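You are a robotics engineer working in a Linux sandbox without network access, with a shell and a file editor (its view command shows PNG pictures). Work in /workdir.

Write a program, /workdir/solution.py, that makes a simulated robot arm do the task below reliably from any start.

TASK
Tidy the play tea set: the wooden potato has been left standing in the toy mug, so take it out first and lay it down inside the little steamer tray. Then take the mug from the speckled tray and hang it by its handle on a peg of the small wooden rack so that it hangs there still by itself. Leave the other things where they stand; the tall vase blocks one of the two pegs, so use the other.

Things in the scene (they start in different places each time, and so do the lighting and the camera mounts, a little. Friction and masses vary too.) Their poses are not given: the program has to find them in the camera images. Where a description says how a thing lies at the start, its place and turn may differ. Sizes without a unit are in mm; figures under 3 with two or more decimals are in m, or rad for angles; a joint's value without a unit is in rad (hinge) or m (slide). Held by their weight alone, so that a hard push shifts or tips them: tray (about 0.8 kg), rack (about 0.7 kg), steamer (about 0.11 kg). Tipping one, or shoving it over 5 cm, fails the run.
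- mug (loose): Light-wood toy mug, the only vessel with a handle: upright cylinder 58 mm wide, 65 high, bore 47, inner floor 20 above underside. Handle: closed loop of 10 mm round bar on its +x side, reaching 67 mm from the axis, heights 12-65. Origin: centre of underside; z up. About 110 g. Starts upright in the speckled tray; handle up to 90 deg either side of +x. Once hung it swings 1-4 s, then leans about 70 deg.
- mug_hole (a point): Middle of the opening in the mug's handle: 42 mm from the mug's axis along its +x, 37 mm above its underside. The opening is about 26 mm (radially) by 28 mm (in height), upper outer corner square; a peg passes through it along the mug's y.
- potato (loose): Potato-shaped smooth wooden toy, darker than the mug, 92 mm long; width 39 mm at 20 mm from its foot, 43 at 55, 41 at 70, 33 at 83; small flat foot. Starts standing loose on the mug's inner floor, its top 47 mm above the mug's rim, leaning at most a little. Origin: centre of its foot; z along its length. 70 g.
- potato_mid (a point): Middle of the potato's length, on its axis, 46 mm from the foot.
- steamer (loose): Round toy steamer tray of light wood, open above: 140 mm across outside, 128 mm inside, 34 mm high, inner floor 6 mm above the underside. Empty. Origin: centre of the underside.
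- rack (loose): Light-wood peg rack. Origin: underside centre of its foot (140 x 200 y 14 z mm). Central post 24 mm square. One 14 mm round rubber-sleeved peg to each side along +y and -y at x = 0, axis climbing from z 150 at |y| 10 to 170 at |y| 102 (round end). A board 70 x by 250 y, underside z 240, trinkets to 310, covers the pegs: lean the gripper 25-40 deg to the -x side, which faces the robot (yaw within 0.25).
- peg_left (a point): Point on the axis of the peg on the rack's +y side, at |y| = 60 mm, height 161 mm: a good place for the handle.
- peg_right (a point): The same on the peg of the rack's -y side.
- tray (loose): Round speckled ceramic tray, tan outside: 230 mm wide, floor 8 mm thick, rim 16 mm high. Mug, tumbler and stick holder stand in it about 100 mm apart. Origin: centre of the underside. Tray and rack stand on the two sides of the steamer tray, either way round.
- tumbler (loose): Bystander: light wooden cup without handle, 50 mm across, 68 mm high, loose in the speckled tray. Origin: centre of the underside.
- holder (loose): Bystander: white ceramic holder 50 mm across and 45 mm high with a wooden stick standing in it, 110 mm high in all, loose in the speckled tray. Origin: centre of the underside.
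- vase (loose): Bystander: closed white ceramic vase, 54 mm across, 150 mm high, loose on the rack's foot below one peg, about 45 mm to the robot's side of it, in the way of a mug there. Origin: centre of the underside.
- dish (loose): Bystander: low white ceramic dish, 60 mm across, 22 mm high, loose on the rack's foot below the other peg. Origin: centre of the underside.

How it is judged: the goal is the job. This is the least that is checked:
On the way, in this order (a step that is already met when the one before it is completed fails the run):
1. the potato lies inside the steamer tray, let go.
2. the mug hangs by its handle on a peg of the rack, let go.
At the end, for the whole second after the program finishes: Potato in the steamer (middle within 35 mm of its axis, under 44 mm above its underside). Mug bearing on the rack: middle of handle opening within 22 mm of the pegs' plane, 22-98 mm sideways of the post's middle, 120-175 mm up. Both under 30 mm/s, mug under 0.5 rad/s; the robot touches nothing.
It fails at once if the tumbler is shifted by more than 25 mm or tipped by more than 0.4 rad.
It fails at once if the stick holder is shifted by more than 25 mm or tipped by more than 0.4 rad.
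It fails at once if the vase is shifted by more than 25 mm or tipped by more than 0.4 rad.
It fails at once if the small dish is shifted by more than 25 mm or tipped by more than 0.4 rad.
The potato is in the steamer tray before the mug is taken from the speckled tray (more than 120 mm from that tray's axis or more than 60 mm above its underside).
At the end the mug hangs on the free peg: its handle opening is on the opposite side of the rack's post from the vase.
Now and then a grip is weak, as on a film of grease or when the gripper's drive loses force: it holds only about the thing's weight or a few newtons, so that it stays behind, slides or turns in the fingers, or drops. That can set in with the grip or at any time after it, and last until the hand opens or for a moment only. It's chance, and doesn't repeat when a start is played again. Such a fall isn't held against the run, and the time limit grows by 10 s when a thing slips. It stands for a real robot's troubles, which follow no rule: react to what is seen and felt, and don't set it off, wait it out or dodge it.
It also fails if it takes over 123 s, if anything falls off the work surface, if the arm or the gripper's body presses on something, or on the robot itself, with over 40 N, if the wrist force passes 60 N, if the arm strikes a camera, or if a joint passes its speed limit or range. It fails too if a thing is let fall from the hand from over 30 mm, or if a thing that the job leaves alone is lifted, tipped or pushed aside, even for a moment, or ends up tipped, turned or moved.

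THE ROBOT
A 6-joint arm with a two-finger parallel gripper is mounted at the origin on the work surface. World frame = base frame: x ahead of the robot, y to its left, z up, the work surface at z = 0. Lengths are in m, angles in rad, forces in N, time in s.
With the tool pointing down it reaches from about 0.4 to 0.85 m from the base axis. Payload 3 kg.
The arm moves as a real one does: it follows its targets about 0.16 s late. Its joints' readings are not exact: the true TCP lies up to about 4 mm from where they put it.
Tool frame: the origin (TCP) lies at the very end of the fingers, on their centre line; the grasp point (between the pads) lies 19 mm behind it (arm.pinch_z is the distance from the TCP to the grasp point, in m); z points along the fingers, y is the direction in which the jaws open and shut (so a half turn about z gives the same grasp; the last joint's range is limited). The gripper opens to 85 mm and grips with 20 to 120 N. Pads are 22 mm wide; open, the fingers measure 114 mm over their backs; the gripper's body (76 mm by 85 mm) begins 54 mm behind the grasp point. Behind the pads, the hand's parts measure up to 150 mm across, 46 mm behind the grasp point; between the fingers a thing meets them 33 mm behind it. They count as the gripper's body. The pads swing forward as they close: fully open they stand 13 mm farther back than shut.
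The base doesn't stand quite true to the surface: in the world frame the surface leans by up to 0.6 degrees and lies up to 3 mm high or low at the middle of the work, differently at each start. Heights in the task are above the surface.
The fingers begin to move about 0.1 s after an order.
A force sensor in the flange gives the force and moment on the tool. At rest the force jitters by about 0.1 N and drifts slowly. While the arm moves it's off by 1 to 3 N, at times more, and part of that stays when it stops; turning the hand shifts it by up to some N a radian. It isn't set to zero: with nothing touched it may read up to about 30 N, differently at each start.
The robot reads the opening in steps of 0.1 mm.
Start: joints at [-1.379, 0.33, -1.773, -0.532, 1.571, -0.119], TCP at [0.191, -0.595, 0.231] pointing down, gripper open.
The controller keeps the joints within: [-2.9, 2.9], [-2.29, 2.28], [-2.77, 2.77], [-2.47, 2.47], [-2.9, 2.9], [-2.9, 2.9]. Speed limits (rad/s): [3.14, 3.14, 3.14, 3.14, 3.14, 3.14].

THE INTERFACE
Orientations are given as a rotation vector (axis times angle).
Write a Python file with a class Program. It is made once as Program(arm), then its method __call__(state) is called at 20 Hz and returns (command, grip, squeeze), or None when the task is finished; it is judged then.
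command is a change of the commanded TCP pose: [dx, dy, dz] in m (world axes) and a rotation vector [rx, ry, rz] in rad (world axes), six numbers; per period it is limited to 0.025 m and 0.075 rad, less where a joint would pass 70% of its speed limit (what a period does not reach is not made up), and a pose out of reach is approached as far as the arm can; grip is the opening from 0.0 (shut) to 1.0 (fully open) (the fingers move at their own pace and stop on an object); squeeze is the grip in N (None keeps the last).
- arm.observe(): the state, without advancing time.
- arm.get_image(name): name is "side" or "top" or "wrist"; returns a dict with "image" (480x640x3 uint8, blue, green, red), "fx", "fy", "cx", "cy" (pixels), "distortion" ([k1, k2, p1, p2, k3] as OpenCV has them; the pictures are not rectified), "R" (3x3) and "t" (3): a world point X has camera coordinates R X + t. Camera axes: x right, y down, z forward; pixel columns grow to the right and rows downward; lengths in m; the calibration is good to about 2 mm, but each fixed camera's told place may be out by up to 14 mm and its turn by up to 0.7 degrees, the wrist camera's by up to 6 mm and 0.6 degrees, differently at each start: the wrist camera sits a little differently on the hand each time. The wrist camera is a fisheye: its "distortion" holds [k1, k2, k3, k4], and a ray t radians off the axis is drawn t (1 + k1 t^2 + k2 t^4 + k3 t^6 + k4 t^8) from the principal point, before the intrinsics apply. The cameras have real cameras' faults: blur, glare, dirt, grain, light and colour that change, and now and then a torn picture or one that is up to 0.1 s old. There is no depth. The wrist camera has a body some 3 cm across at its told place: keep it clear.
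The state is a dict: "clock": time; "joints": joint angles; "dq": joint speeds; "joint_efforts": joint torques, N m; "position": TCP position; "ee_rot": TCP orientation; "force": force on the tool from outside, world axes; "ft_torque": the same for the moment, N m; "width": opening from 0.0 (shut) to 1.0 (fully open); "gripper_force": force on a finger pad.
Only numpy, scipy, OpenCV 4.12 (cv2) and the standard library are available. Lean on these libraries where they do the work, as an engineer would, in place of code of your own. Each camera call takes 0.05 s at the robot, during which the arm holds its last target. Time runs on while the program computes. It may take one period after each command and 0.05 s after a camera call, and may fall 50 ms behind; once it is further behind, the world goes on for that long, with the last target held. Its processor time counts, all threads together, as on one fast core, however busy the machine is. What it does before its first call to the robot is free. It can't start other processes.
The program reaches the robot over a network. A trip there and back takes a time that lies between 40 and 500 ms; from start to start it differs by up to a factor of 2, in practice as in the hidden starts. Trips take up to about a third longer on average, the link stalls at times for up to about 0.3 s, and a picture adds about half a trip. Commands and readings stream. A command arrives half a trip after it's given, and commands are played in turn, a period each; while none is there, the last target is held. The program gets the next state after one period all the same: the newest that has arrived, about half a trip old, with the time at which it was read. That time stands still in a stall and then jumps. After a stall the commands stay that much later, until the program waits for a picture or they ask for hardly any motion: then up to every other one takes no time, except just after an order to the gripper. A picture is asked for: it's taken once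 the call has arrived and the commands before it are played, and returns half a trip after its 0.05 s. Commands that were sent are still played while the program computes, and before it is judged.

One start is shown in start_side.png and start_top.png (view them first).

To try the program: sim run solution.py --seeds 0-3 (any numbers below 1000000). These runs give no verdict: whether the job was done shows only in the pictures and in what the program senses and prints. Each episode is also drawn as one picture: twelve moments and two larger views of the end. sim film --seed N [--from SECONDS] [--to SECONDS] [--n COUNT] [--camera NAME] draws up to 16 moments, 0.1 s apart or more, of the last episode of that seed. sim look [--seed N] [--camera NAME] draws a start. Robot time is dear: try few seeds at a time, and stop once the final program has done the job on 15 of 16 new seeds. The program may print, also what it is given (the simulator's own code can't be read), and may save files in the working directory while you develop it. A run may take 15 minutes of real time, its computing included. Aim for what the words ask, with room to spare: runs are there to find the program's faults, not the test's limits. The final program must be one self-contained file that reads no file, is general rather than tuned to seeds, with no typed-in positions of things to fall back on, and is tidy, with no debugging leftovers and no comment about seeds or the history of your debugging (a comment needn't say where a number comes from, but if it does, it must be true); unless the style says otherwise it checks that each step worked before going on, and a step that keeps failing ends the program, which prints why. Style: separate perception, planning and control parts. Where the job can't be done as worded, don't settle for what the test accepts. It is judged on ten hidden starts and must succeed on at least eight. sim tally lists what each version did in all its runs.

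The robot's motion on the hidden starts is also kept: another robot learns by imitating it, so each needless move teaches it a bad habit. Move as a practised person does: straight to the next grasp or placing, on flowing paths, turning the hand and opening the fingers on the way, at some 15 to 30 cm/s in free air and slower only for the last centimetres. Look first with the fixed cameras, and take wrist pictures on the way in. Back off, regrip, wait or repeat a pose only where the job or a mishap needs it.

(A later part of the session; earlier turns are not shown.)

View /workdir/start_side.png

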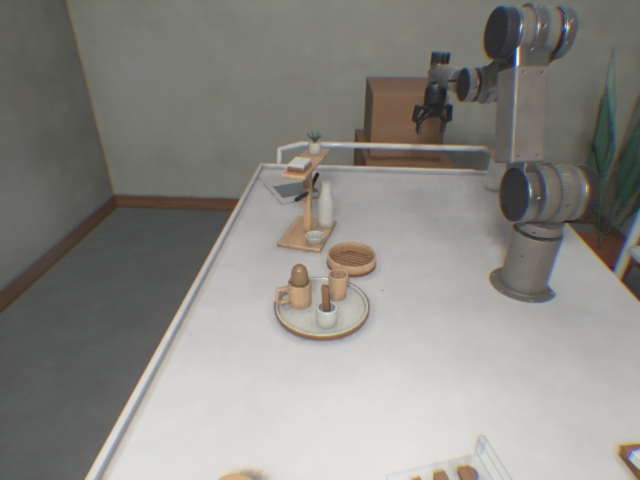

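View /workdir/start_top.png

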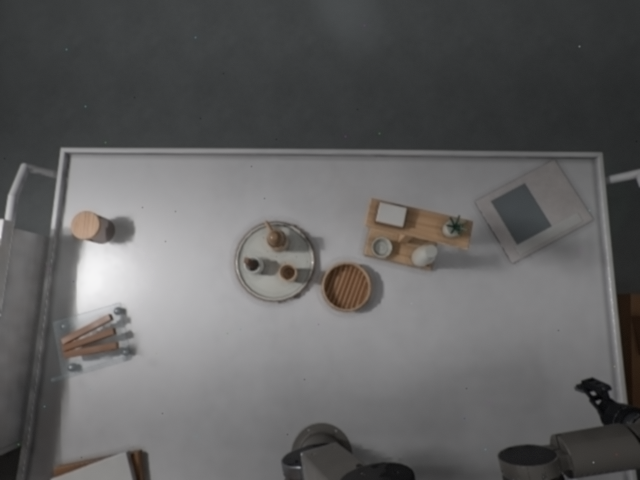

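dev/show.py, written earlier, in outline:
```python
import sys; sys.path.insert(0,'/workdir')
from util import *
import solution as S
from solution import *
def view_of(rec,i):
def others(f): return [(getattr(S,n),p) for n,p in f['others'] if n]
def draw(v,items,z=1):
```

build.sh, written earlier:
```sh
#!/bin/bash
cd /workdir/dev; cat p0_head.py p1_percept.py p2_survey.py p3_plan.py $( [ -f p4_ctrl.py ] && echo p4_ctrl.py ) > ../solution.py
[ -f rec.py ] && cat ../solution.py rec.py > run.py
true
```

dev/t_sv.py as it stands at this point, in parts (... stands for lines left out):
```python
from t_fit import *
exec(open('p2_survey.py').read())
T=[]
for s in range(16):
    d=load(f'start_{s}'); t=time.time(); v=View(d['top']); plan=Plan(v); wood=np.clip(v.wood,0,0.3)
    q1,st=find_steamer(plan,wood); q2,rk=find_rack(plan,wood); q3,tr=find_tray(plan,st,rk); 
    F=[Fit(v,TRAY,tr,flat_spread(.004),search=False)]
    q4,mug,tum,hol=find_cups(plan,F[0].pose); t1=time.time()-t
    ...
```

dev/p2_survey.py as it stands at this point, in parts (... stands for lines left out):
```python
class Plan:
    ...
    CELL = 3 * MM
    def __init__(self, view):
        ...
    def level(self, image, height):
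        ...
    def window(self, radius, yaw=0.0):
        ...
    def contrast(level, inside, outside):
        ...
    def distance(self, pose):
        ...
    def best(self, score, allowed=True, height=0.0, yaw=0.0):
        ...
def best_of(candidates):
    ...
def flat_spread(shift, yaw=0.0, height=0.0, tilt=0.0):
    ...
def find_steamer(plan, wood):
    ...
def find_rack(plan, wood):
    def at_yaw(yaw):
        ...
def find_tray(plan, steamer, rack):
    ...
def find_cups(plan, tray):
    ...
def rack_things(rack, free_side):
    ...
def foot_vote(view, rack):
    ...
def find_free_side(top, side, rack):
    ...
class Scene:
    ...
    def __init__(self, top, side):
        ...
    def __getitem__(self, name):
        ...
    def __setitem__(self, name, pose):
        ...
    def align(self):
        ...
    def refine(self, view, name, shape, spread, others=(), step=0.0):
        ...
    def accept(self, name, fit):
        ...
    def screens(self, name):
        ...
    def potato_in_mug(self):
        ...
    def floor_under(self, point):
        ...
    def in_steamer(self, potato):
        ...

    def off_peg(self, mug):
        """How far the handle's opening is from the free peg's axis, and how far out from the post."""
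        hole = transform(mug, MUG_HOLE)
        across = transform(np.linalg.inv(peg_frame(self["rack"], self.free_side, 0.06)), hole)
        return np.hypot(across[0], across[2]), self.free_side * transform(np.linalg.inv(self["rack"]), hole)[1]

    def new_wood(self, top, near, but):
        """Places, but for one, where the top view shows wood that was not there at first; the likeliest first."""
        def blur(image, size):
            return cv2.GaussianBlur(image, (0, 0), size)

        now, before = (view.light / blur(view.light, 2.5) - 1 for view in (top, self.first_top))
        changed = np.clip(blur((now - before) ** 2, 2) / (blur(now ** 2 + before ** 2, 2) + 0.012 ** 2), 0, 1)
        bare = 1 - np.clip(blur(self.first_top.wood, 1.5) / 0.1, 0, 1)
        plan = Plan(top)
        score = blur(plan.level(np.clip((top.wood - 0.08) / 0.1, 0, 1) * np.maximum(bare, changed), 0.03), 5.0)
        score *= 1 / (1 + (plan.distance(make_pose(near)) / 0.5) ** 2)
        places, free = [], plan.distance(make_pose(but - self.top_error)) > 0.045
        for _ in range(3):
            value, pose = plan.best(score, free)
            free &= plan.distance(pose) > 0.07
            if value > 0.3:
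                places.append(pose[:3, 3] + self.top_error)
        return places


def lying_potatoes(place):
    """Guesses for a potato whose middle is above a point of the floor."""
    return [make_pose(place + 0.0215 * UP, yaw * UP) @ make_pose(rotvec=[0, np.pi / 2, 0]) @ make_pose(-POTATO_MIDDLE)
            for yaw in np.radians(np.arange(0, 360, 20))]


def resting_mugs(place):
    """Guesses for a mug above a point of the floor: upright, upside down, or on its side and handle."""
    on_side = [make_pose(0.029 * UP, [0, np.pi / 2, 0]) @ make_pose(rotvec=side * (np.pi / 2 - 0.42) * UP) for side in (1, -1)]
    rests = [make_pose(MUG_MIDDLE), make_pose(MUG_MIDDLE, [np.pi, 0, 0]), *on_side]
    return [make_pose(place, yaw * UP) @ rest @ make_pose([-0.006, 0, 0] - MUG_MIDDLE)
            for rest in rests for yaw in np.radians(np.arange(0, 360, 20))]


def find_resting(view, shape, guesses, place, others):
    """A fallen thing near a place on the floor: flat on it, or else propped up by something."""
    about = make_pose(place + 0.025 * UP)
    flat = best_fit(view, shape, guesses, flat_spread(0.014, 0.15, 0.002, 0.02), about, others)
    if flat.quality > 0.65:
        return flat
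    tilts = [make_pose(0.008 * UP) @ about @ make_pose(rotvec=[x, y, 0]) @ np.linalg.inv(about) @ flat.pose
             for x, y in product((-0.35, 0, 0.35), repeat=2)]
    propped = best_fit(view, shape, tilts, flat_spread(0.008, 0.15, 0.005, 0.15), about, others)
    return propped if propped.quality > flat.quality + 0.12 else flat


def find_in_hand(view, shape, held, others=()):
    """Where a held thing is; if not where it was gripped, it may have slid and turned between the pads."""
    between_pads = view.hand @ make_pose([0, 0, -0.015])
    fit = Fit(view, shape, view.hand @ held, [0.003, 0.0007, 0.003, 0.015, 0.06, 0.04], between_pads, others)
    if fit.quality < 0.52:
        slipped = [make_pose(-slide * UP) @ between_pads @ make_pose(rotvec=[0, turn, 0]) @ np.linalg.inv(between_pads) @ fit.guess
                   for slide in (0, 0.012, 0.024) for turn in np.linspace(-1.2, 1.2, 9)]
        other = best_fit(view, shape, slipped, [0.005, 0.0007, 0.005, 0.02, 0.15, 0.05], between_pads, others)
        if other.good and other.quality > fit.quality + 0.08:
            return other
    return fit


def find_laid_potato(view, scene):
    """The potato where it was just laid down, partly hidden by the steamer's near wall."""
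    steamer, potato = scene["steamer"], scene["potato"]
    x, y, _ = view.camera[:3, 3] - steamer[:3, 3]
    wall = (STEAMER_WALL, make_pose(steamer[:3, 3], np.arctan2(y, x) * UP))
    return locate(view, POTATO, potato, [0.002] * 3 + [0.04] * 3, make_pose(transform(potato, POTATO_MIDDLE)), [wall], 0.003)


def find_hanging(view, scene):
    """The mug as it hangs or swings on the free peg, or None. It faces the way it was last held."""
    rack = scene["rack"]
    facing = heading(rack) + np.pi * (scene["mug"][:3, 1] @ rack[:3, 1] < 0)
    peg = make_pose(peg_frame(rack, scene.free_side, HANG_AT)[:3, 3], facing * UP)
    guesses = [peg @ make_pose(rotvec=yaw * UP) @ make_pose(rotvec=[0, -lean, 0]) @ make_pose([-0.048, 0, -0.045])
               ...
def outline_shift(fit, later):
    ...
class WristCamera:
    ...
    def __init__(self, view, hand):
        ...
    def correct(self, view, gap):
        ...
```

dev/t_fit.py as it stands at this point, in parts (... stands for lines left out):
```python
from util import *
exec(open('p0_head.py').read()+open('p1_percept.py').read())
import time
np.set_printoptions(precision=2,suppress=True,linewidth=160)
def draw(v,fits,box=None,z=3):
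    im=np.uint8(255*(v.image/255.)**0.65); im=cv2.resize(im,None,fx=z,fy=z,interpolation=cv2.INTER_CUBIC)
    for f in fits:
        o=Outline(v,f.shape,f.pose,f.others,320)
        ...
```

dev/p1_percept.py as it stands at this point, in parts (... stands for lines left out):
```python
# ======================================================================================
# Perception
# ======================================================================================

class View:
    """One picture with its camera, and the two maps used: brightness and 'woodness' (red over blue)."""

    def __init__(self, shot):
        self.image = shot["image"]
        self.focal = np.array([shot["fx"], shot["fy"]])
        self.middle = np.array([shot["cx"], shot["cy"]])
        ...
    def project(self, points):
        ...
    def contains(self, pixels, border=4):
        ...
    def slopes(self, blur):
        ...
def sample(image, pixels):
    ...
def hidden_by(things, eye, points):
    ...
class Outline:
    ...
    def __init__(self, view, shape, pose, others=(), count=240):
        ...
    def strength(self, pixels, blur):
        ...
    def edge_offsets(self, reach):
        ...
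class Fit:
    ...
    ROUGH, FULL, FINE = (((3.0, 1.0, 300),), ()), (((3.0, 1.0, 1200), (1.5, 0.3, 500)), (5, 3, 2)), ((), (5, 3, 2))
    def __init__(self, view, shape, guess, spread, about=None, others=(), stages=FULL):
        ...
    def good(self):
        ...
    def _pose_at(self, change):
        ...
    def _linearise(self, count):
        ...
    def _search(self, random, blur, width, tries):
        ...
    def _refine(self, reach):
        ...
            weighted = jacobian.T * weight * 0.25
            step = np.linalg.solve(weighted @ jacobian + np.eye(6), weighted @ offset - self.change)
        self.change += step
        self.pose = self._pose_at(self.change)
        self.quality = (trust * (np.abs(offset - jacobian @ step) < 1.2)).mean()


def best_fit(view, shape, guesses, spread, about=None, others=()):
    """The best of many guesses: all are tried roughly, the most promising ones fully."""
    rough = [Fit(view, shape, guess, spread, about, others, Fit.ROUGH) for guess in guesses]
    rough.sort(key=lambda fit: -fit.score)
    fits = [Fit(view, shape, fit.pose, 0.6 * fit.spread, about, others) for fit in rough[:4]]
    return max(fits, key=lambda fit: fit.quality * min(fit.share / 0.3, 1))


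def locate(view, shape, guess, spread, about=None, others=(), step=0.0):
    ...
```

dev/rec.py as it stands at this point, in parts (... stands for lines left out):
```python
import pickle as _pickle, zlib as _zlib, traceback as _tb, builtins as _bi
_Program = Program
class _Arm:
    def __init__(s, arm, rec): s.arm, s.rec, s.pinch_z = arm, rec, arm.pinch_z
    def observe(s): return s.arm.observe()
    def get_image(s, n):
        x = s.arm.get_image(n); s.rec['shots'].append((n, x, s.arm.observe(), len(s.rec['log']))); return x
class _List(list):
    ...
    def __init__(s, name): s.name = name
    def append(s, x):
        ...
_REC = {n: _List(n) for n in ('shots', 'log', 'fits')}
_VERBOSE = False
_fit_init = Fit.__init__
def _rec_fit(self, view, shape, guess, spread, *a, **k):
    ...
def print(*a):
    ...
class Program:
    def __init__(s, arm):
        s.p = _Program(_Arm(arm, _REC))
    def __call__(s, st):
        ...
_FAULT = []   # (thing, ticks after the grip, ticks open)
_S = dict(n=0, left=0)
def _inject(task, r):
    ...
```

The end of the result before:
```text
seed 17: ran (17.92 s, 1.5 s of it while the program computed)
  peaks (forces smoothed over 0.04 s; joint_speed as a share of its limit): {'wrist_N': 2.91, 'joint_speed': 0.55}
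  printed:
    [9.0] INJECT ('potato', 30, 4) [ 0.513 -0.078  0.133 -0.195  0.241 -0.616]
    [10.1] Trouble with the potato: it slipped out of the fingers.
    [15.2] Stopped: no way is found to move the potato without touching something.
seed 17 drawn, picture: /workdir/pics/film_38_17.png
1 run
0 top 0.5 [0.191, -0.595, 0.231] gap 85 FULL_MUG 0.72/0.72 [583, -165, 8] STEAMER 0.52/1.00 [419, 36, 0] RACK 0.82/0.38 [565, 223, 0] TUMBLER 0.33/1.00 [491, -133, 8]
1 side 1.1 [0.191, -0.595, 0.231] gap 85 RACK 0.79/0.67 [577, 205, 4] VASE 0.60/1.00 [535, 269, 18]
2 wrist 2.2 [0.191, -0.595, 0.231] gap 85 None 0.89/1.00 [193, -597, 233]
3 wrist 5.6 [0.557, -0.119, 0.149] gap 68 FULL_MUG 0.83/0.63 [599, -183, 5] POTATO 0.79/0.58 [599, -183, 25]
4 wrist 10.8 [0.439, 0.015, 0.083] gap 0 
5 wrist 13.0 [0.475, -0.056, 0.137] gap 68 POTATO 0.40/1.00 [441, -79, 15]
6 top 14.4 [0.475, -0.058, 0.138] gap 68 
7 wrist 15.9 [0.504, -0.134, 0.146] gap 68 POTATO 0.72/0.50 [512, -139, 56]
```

```bash
cd /workdir/dev && export OMP_NUM_THREADS=1 OPENBLAS_NUM_THREADS=1 && python3 show.py 17 4 5 6 7; cd ..; sim film --seed 17 --from 8.8 --to 11.5 --n 12 --camera top
```

View /workdir/pics/a.png

```text
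picture: /workdir/pics/part_0_17.png
```

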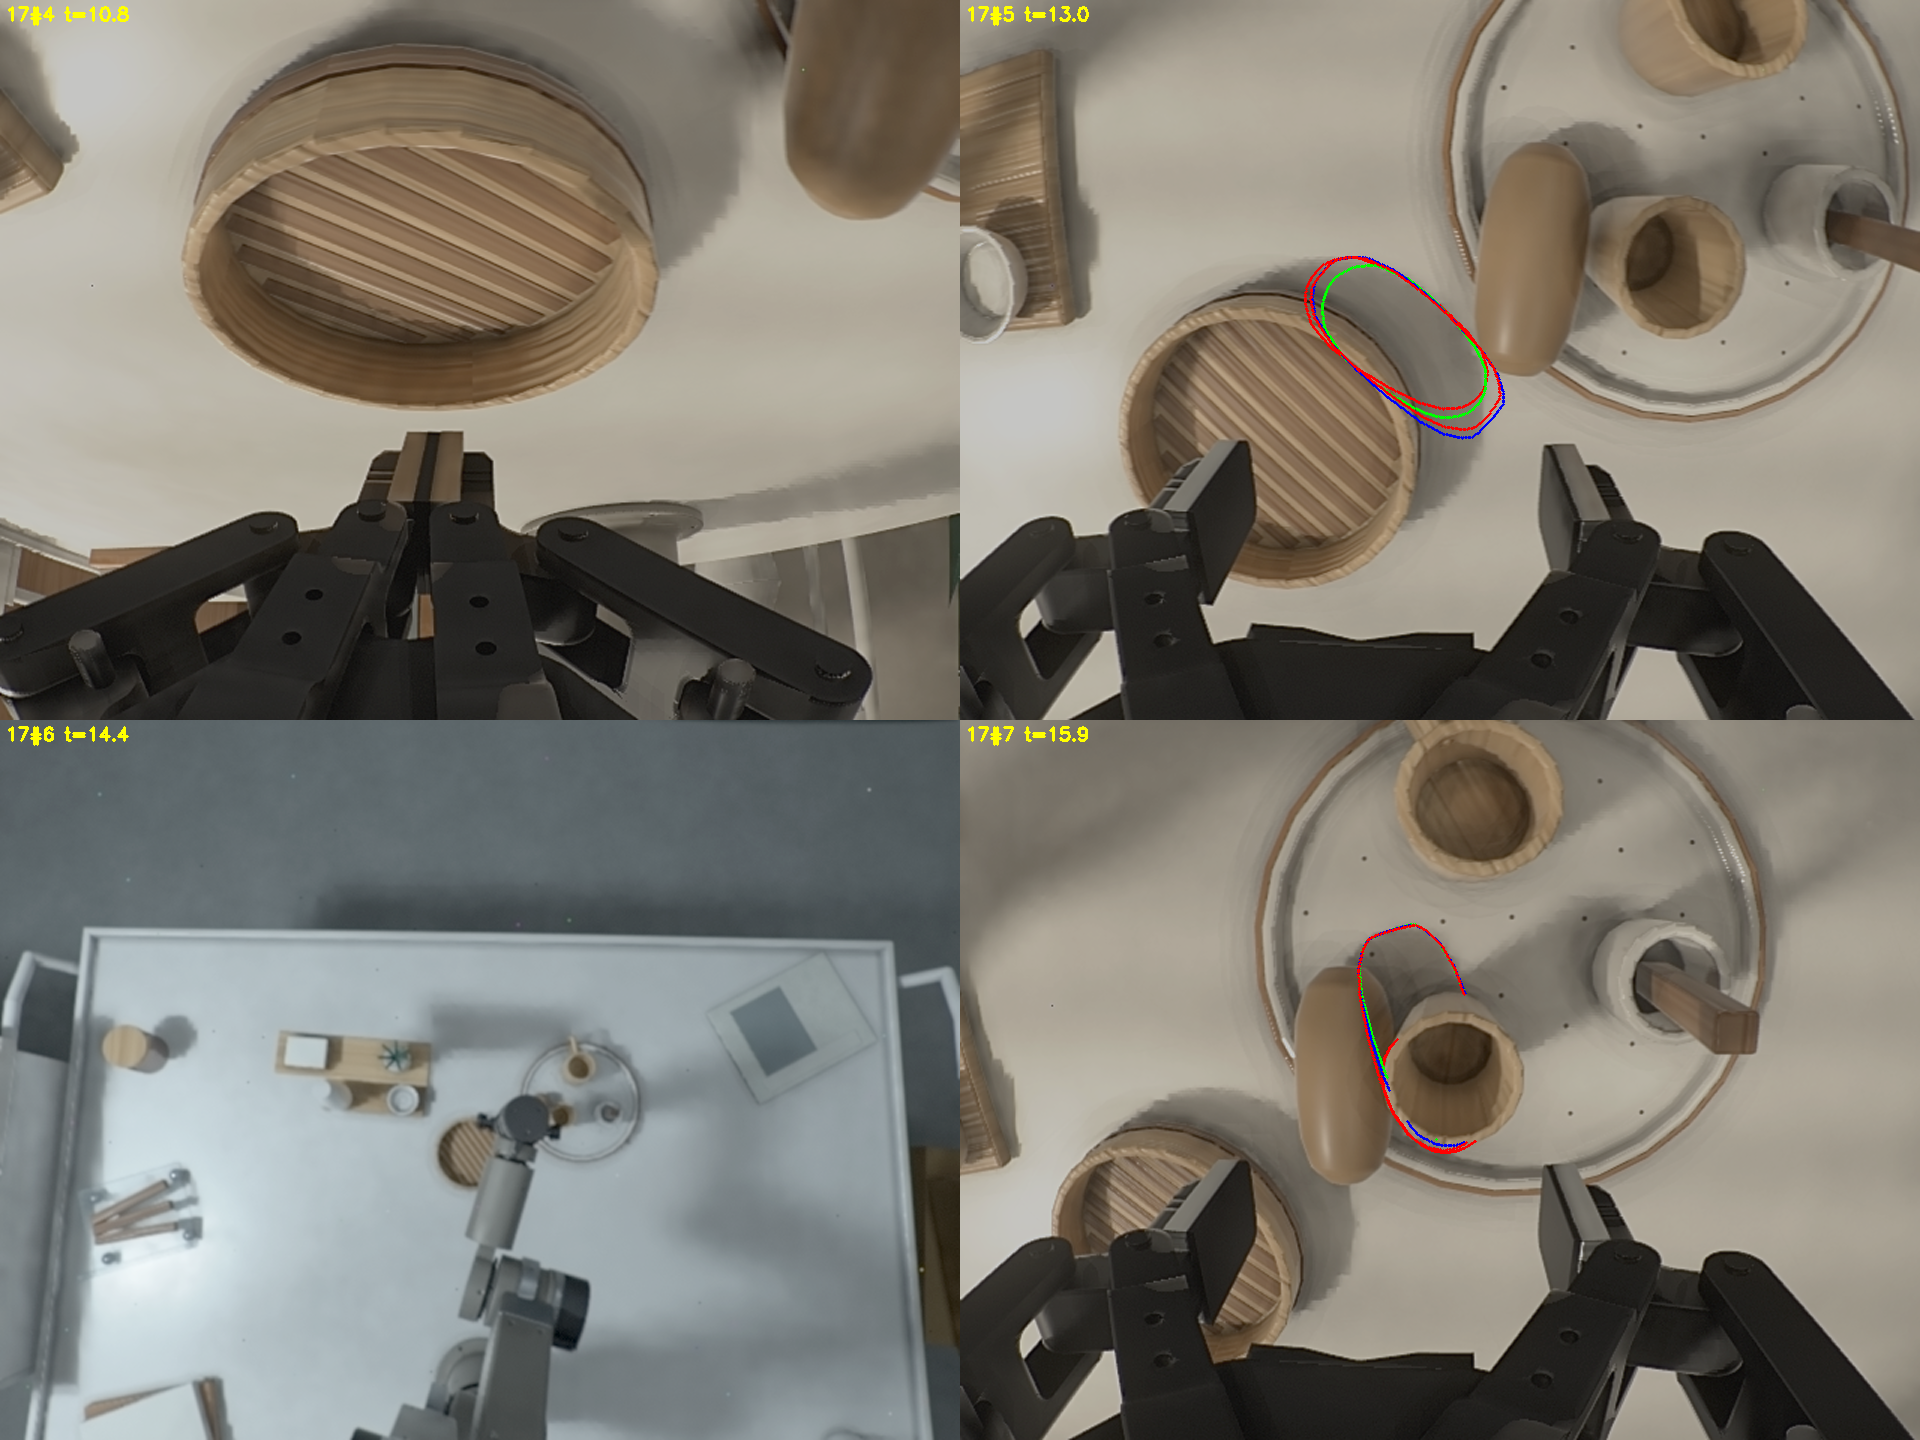

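```bash
cd /workdir/dev && export OMP_NUM_THREADS=1 OPENBLAS_NUM_THREADS=1 && cat > t_wood.py <<'P'
from show import *
T=[]
for s,i in ((17,5),(17,7),(16,5),(16,11),(13,7),(14,3),(15,6),(12,6),(9,6)):
    rec=load(f'run_{s}'); v=view_of(rec,i)
    T.append(cv2.applyColorMap(np.uint8(np.clip(v.wood/0.8+0.1,0,1)*255),cv2.COLORMAP_TURBO))
grid(T,3,'a.png')
P
python3 t_wood.py
```

View /workdir/pics/a.png

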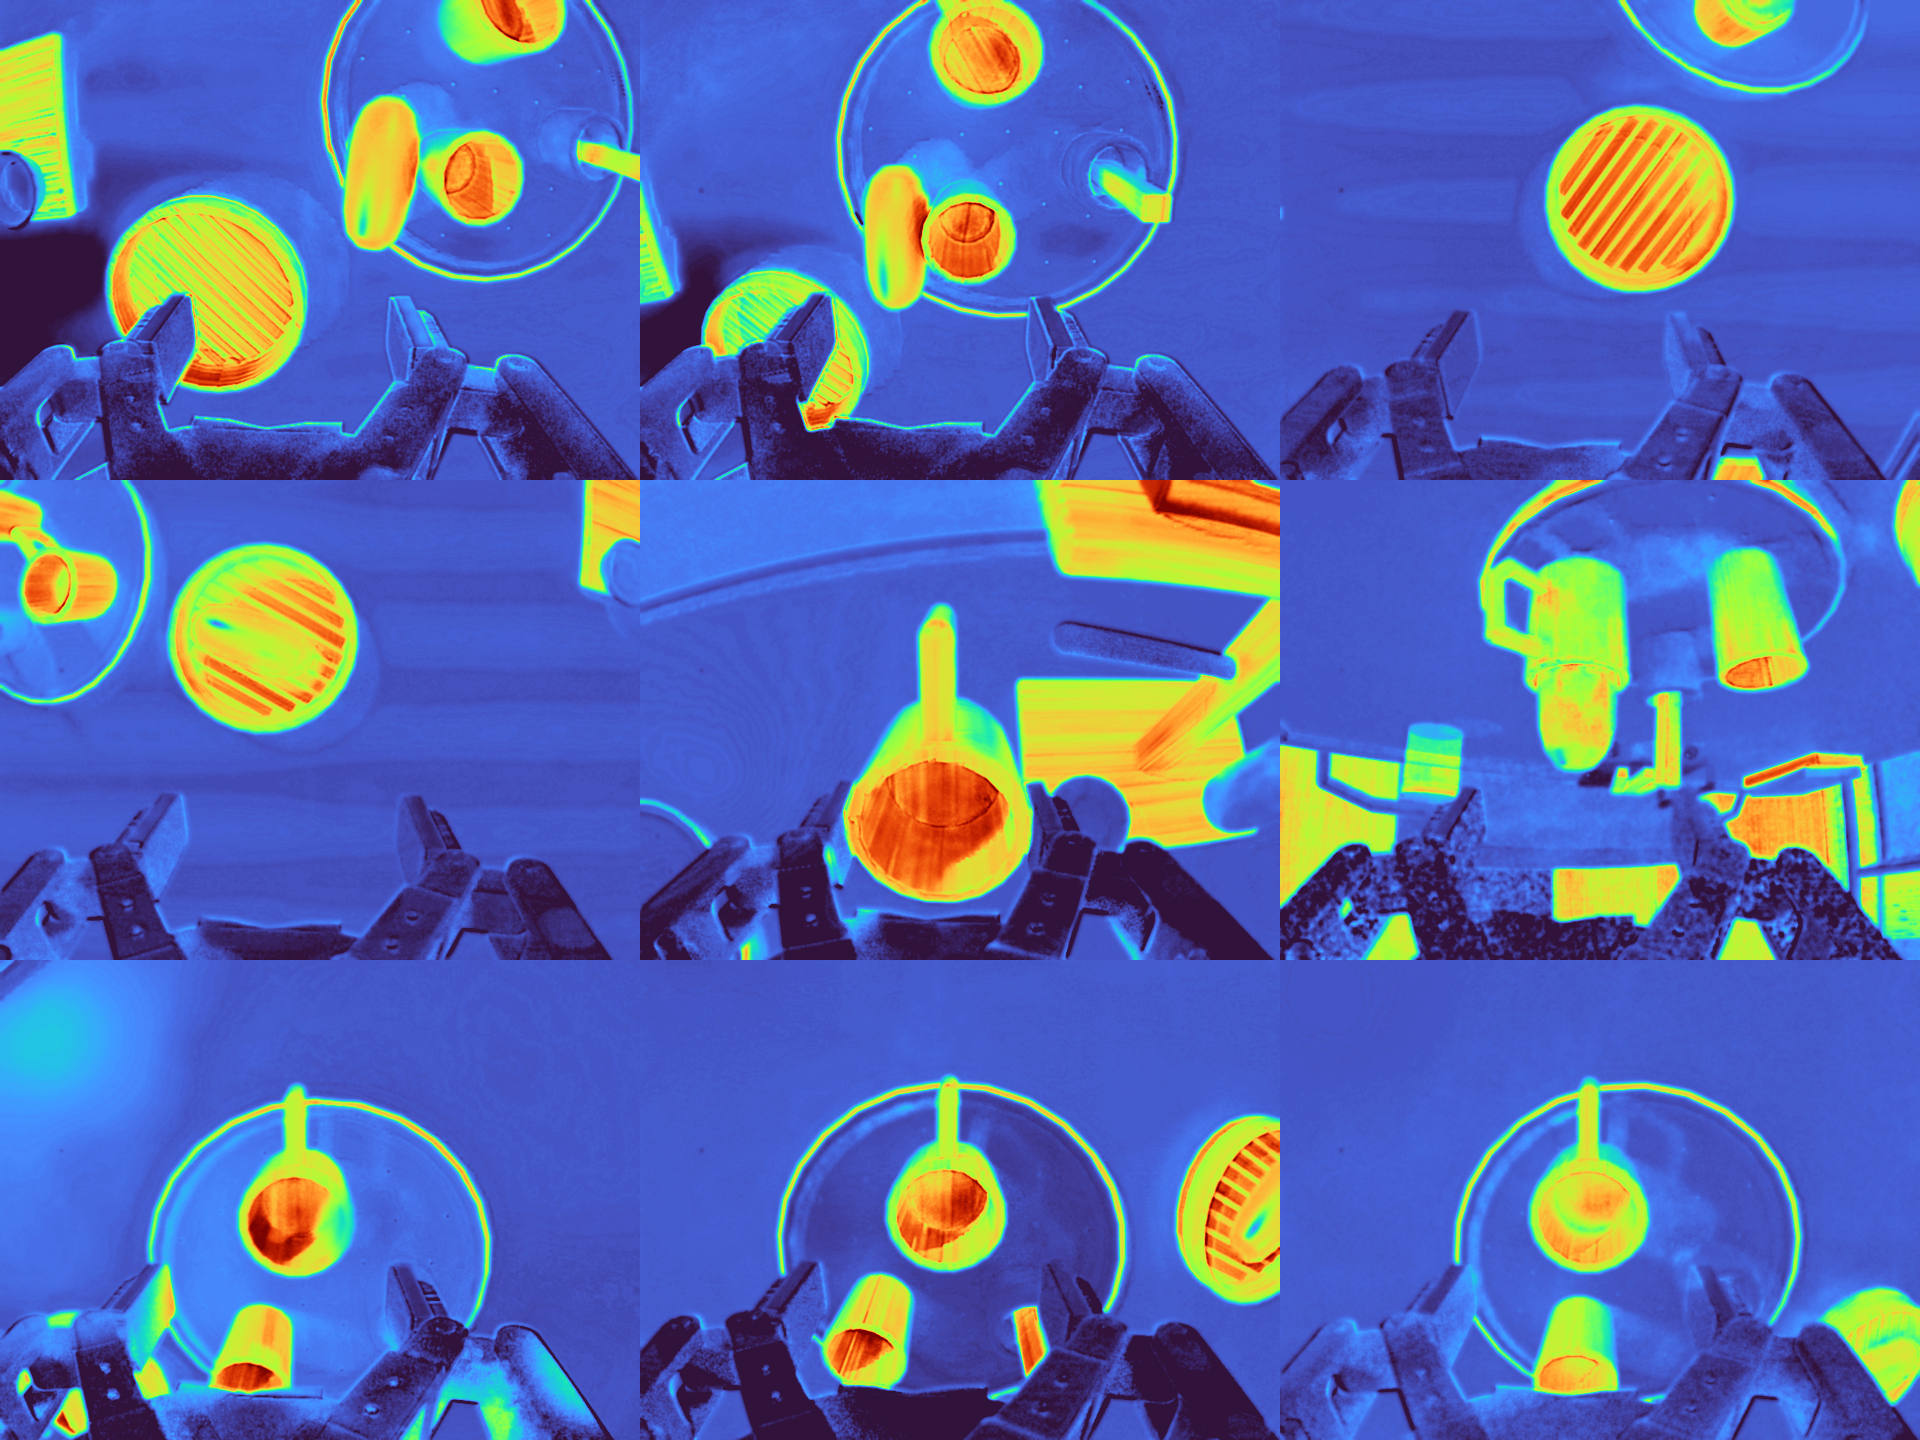

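```bash
cd /workdir/dev && export OMP_NUM_THREADS=1 OPENBLAS_NUM_THREADS=1 && python3 - <<'P'
def sub(path, old, new):
    s=open(path).read(); assert s.count(old)==1,(path,old,s.count(old)); open(path,'w').write(s.replace(old,new))
s=open('p2_survey.py').read()
a=s.index('def lying_potatoes'); b=s.index('def find_in_hand(')
s=s[:a]+'''def lying_potatoes(place):
    """Guesses for a potato whose middle is above a point of the floor."""
    lying = make_pose(rotvec=[0, np.pi / 2, 0]) @ make_pose(-POTATO_MIDDLE)
    return [make_pose(place + 0.0215 * UP, yaw * UP) @ lying for yaw in np.radians(np.arange(0, 360, 20))]


def resting_mugs(place):
    """Guesses for a mug above a point of the floor: upright, upside down, or on its side and handle."""
    on_side = [make_pose(0.029 * UP, [0, np.pi / 2, 0]) @ make_pose(rotvec=side * (np.pi / 2 - 0.42) * UP)
               for side in (1, -1)]
    rests = [make_pose(MUG_MIDDLE), make_pose(MUG_MIDDLE, [np.pi, 0, 0]), *on_side]
    return [make_pose(place, yaw * UP) @ rest @ make_pose([-0.006, 0, 0] - MUG_MIDDLE)
            for rest in rests for yaw in np.radians(np.arange(0, 360, 20))]


def likeness(fit):
    """A fit's quality, lowered as far as the picture within its outline is not wood or, for the potato, not smooth."""
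    outline = Outline(fit.view, fit.shape, fit.pose, fit.others)
    if fit.share < 0.3 or len(outline.pixels) < 12:
        return 0.0
    depths = np.arange(5.0, 26.0, 4.0) if fit.shape is POTATO else np.array([4.0])
    inside = outline.pixels - depths[:, None, None] * outline.normals
    alike = sample(fit.view.wood, inside) > WOOD_LEVEL
    if fit.shape is POTATO:
        alike &= np.linalg.norm(sample(fit.view.slopes(0.6), inside), axis=-1) < 0.1
    return fit.quality * alike.mean() ** 2


def find_fallen(view, scene, name, near):
    """The potato or the mug, wherever the view shows stray wood or near a point; flat or propped up. Or None."""
    shape, guesses = (POTATO, lying_potatoes) if name == "potato" else (MUG, resting_mugs)
    others, best = scene.screens(name), None
    places = [np.r_[point[:2], scene.floor_under(point)] for point in [*scene.stray_wood(view, name, near), near]]
    for place in places:
        about = make_pose(place + 0.025 * UP)
        flat = best_fit(view, shape, guesses(place), flat_spread(0.012, 0.15, 0.002, 0.02), about, others, likeness)
        tilted = [make_pose(0.008 * UP) @ about @ make_pose(rotvec=[x, y, 0]) @ np.linalg.inv(about) @ flat.pose
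                  for x, y in product((-0.35, 0, 0.35), repeat=2)]
        propped = best_fit(view, shape, tilted, flat_spread(0.008, 0.15, 0.005, 0.15), about, others, likeness)
        unmoved = Fit(view, shape, scene[name], flat_spread(0.005, 0.15, 0.002, 0.03), others=others)
        best = best_of([(likeness(flat), flat), (likeness(propped) - 0.08, propped), (likeness(unmoved), unmoved),
                        best or (0.0, None)])
        if best[0] > 0.55:
            break
    return best[1] if best[0] > 0.3 else None


'''+s[b:]
open('p2_survey.py','w').write(s)
sub('p2_survey.py','''    def new_wood(self''','''    def stray_wood(self, view, name, near):
        """Places around a point where a wrist view shows wood that no thing but the named one accounts for."""
        steps, eye = np.arange(-0.22, 0.22, 0.005), view.camera[:3, 3]
        grid = near * [1, 1, 0] + np.stack(np.meshgrid(steps, steps, [0.028], indexing="ij"), -1)[:, :, 0]
        pixels = view.project(grid)
        wood = (sample(view.wood, pixels) > WOOD_LEVEL) & view.contains(pixels)
        things = [*self.screens(name), (STEAMER, self["steamer"]), *view.screens]
        wood[wood] = ~hidden_by(things, eye, eye + (grid[wood] - eye) * eye[2] / (eye[2] - 0.028))
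        score, places = cv2.GaussianBlur(np.float32(wood), (0, 0), 4), []
        while score.max() > 0.3 and len(places) < 3:
            places.append(grid[np.unravel_index(np.argmax(score), score.shape)])
            score[np.linalg.norm(grid - places[-1], axis=-1) < 0.06] = 0
        return sorted(places, key=lambda place: np.linalg.norm(place - near))

    def new_wood(self''')
sub('p1_percept.py','''def best_fit(view, shape, guesses, spread, about=None, others=()):''','''def seen_quality(fit):
    return fit.quality * min(fit.share / 0.3, 1)


def best_fit(view, shape, guesses, spread, about=None, others=(), merit=seen_quality):''')
sub('p1_percept.py','key=lambda fit: fit.quality * min(fit.share / 0.3, 1))','key=merit)')
sub('p1_percept.py','''class View:''','''WOOD_LEVEL = 0.2


class View:''')
sub('rec.py',"s.rec['shots'].append((n, x, s.arm.observe(), len(s.rec['log']))); return x","s.rec['shots'].append((n, x, dict(s.arm.observe(), scene=_scene()), len(s.rec['log']))); return x")
sub('rec.py',"        s.p = _Program(_Arm(arm, _REC))","        s.p = _S['p'] = _Program(_Arm(arm, _REC))")
open('rec.py','a').write('''def _scene():
    t = _S['p'].task
    return t and {k: v for k, v in vars(t.scene).items() if k != 'first_top'} | dict(poses=dict(t.scene.poses), known=set(t.scene.known))
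''')
open('show.py','a').write('')
P
./build.sh; cat > t_fall.py <<'P'
from show import *
import time
def scene_at(rec,i):
    sc=Scene(view_of(rec,0),view_of(rec,1)); d=rec['shots'][i][2].get('scene')
    if d: vars(sc).update(d); return sc
    sc['mug']=[f for f in rec['fits'] if f['shot']==3 and f['shape']=='FULL_MUG'][0]['pose']; sc.align(); sc['potato']=sc['mug']@POTATO_IN_MUG
    return sc
if __name__=='__main__':
  T=[]
  for s,i,name,near in ((17,5,'potato',(.48,-.06)),(17,7,'potato',(.5,-.13)),(16,5,'potato',(.43,.04)),(16,11,'potato',(.43,.04)),(16,11,'mug',(.43,.04)),(17,4,'potato',(.43,.04)),(12,6,'potato',None),(13,6,'mug',None),(14,6,'mug',None)):
    rec=load(f'run_{s}'); v=view_of(rec,i); sc=scene_at(rec,i); near=np.r_[near,0] if near else sc['steamer'][:3,3]
    if s==16 and i==11 and name=='potato': pass
    t=time.time(); f=find_fallen(v,sc,name,near); t=time.time()-t
    print(s,i,name,np.round(sc.stray_wood(v,name,near),3).tolist(),'%.2fs'%t,f and (round(f.quality,2),round(likeness(f),2),(transform(f.pose,POTATO_MIDDLE)*1e3).round(),f.pose[2,2].round(2)))
    T.append(draw(v,[(f.shape,f.pose,f.others)] if f else []))
  grid(T,3,'a.png')
P
python3 t_fall.py
```

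View /workdir/pics/a.png

```text
17 5 potato [[0.51, -0.1, 0.028]] 0.88s (np.float32(0.77), np.float64(0.58), array([ 507., -103.,   24.]), np.float64(0.0))
17 7 potato [[0.505, -0.1, 0.028]] 1.51s (np.float32(0.71), np.float64(0.52), array([ 506., -102.,   29.]), np.float64(0.01))
16 5 potato [] 0.91s None
16 11 potato [] 0.85s (np.float32(0.51), np.float64(0.33), array([486., 175.,  72.]), np.float64(1.0))
16 11 mug [[0.485, 0.195, 0.028], [0.495, 0.255, 0.028]] 1.09s (np.float32(0.83), np.float64(0.83), array([485., 202.,  51.]), np.float64(1.0))
17 4 potato [[0.48, -0.1, 0.028]] 0.78s (np.float32(0.73), np.float64(0.57), array([ 497., -102.,   25.]), np.float64(0.01))
12 6 potato [] 0.83s None
13 6 mug [[0.619, 0.197, 0.028], [0.574, 0.237, 0.028]] 1.22s (np.float32(0.84), np.float64(0.69), array([581., 220.,  51.]), np.float64(1.0))
14 6 mug [[0.587, 0.295, 0.028], [0.647, 0.295, 0.028]] 1.23s (np.float32(0.87), np.float64(0.64), array([594., 294.,  50.]), np.float64(1.0))
```

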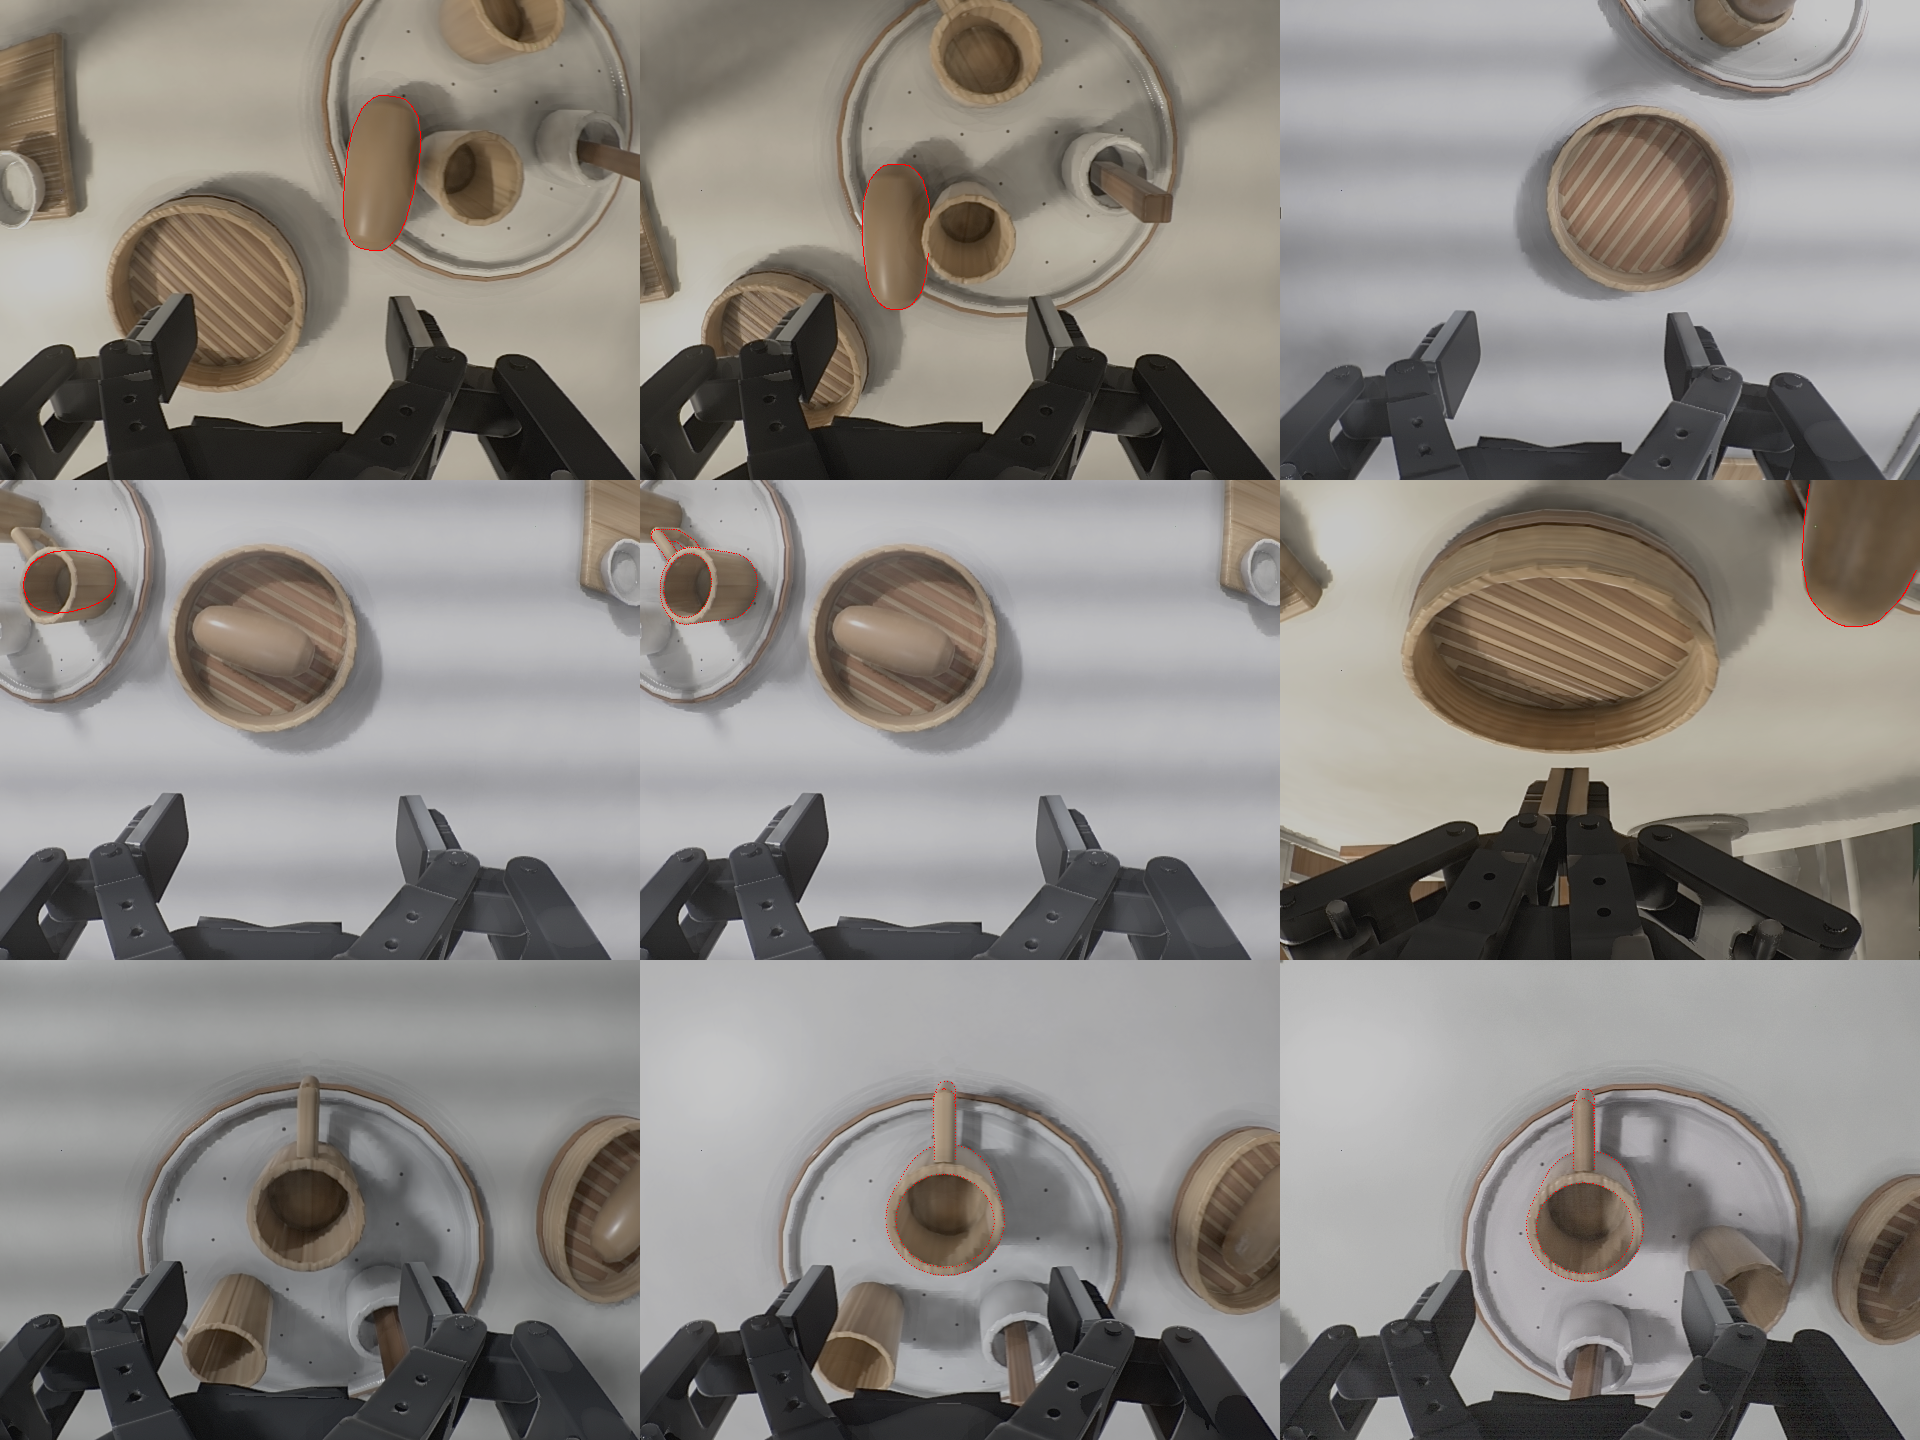

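```bash
cd /workdir/dev && export OMP_NUM_THREADS=1 OPENBLAS_NUM_THREADS=1 && cat > t_wood.py <<'P'
from show import *
T=[]
for s,i in ((16,11),(16,5),(17,5),(12,6),(14,6),(14,5)):
    rec=load(f'run_{s}'); v=view_of(rec,i)
    g=v.slopes(0.6)
    for m in (np.hypot(g[...,0],g[...,2]),np.hypot(g[...,1],g[...,3])):
        T.append(cv2.applyColorMap(np.uint8(np.clip(cv2.GaussianBlur(m,(0,0),2.5)/0.2,0,1)*255),cv2.COLORMAP_TURBO))
grid(T,4,'a.png')
P
python3 t_wood.py
```

View /workdir/pics/a.png

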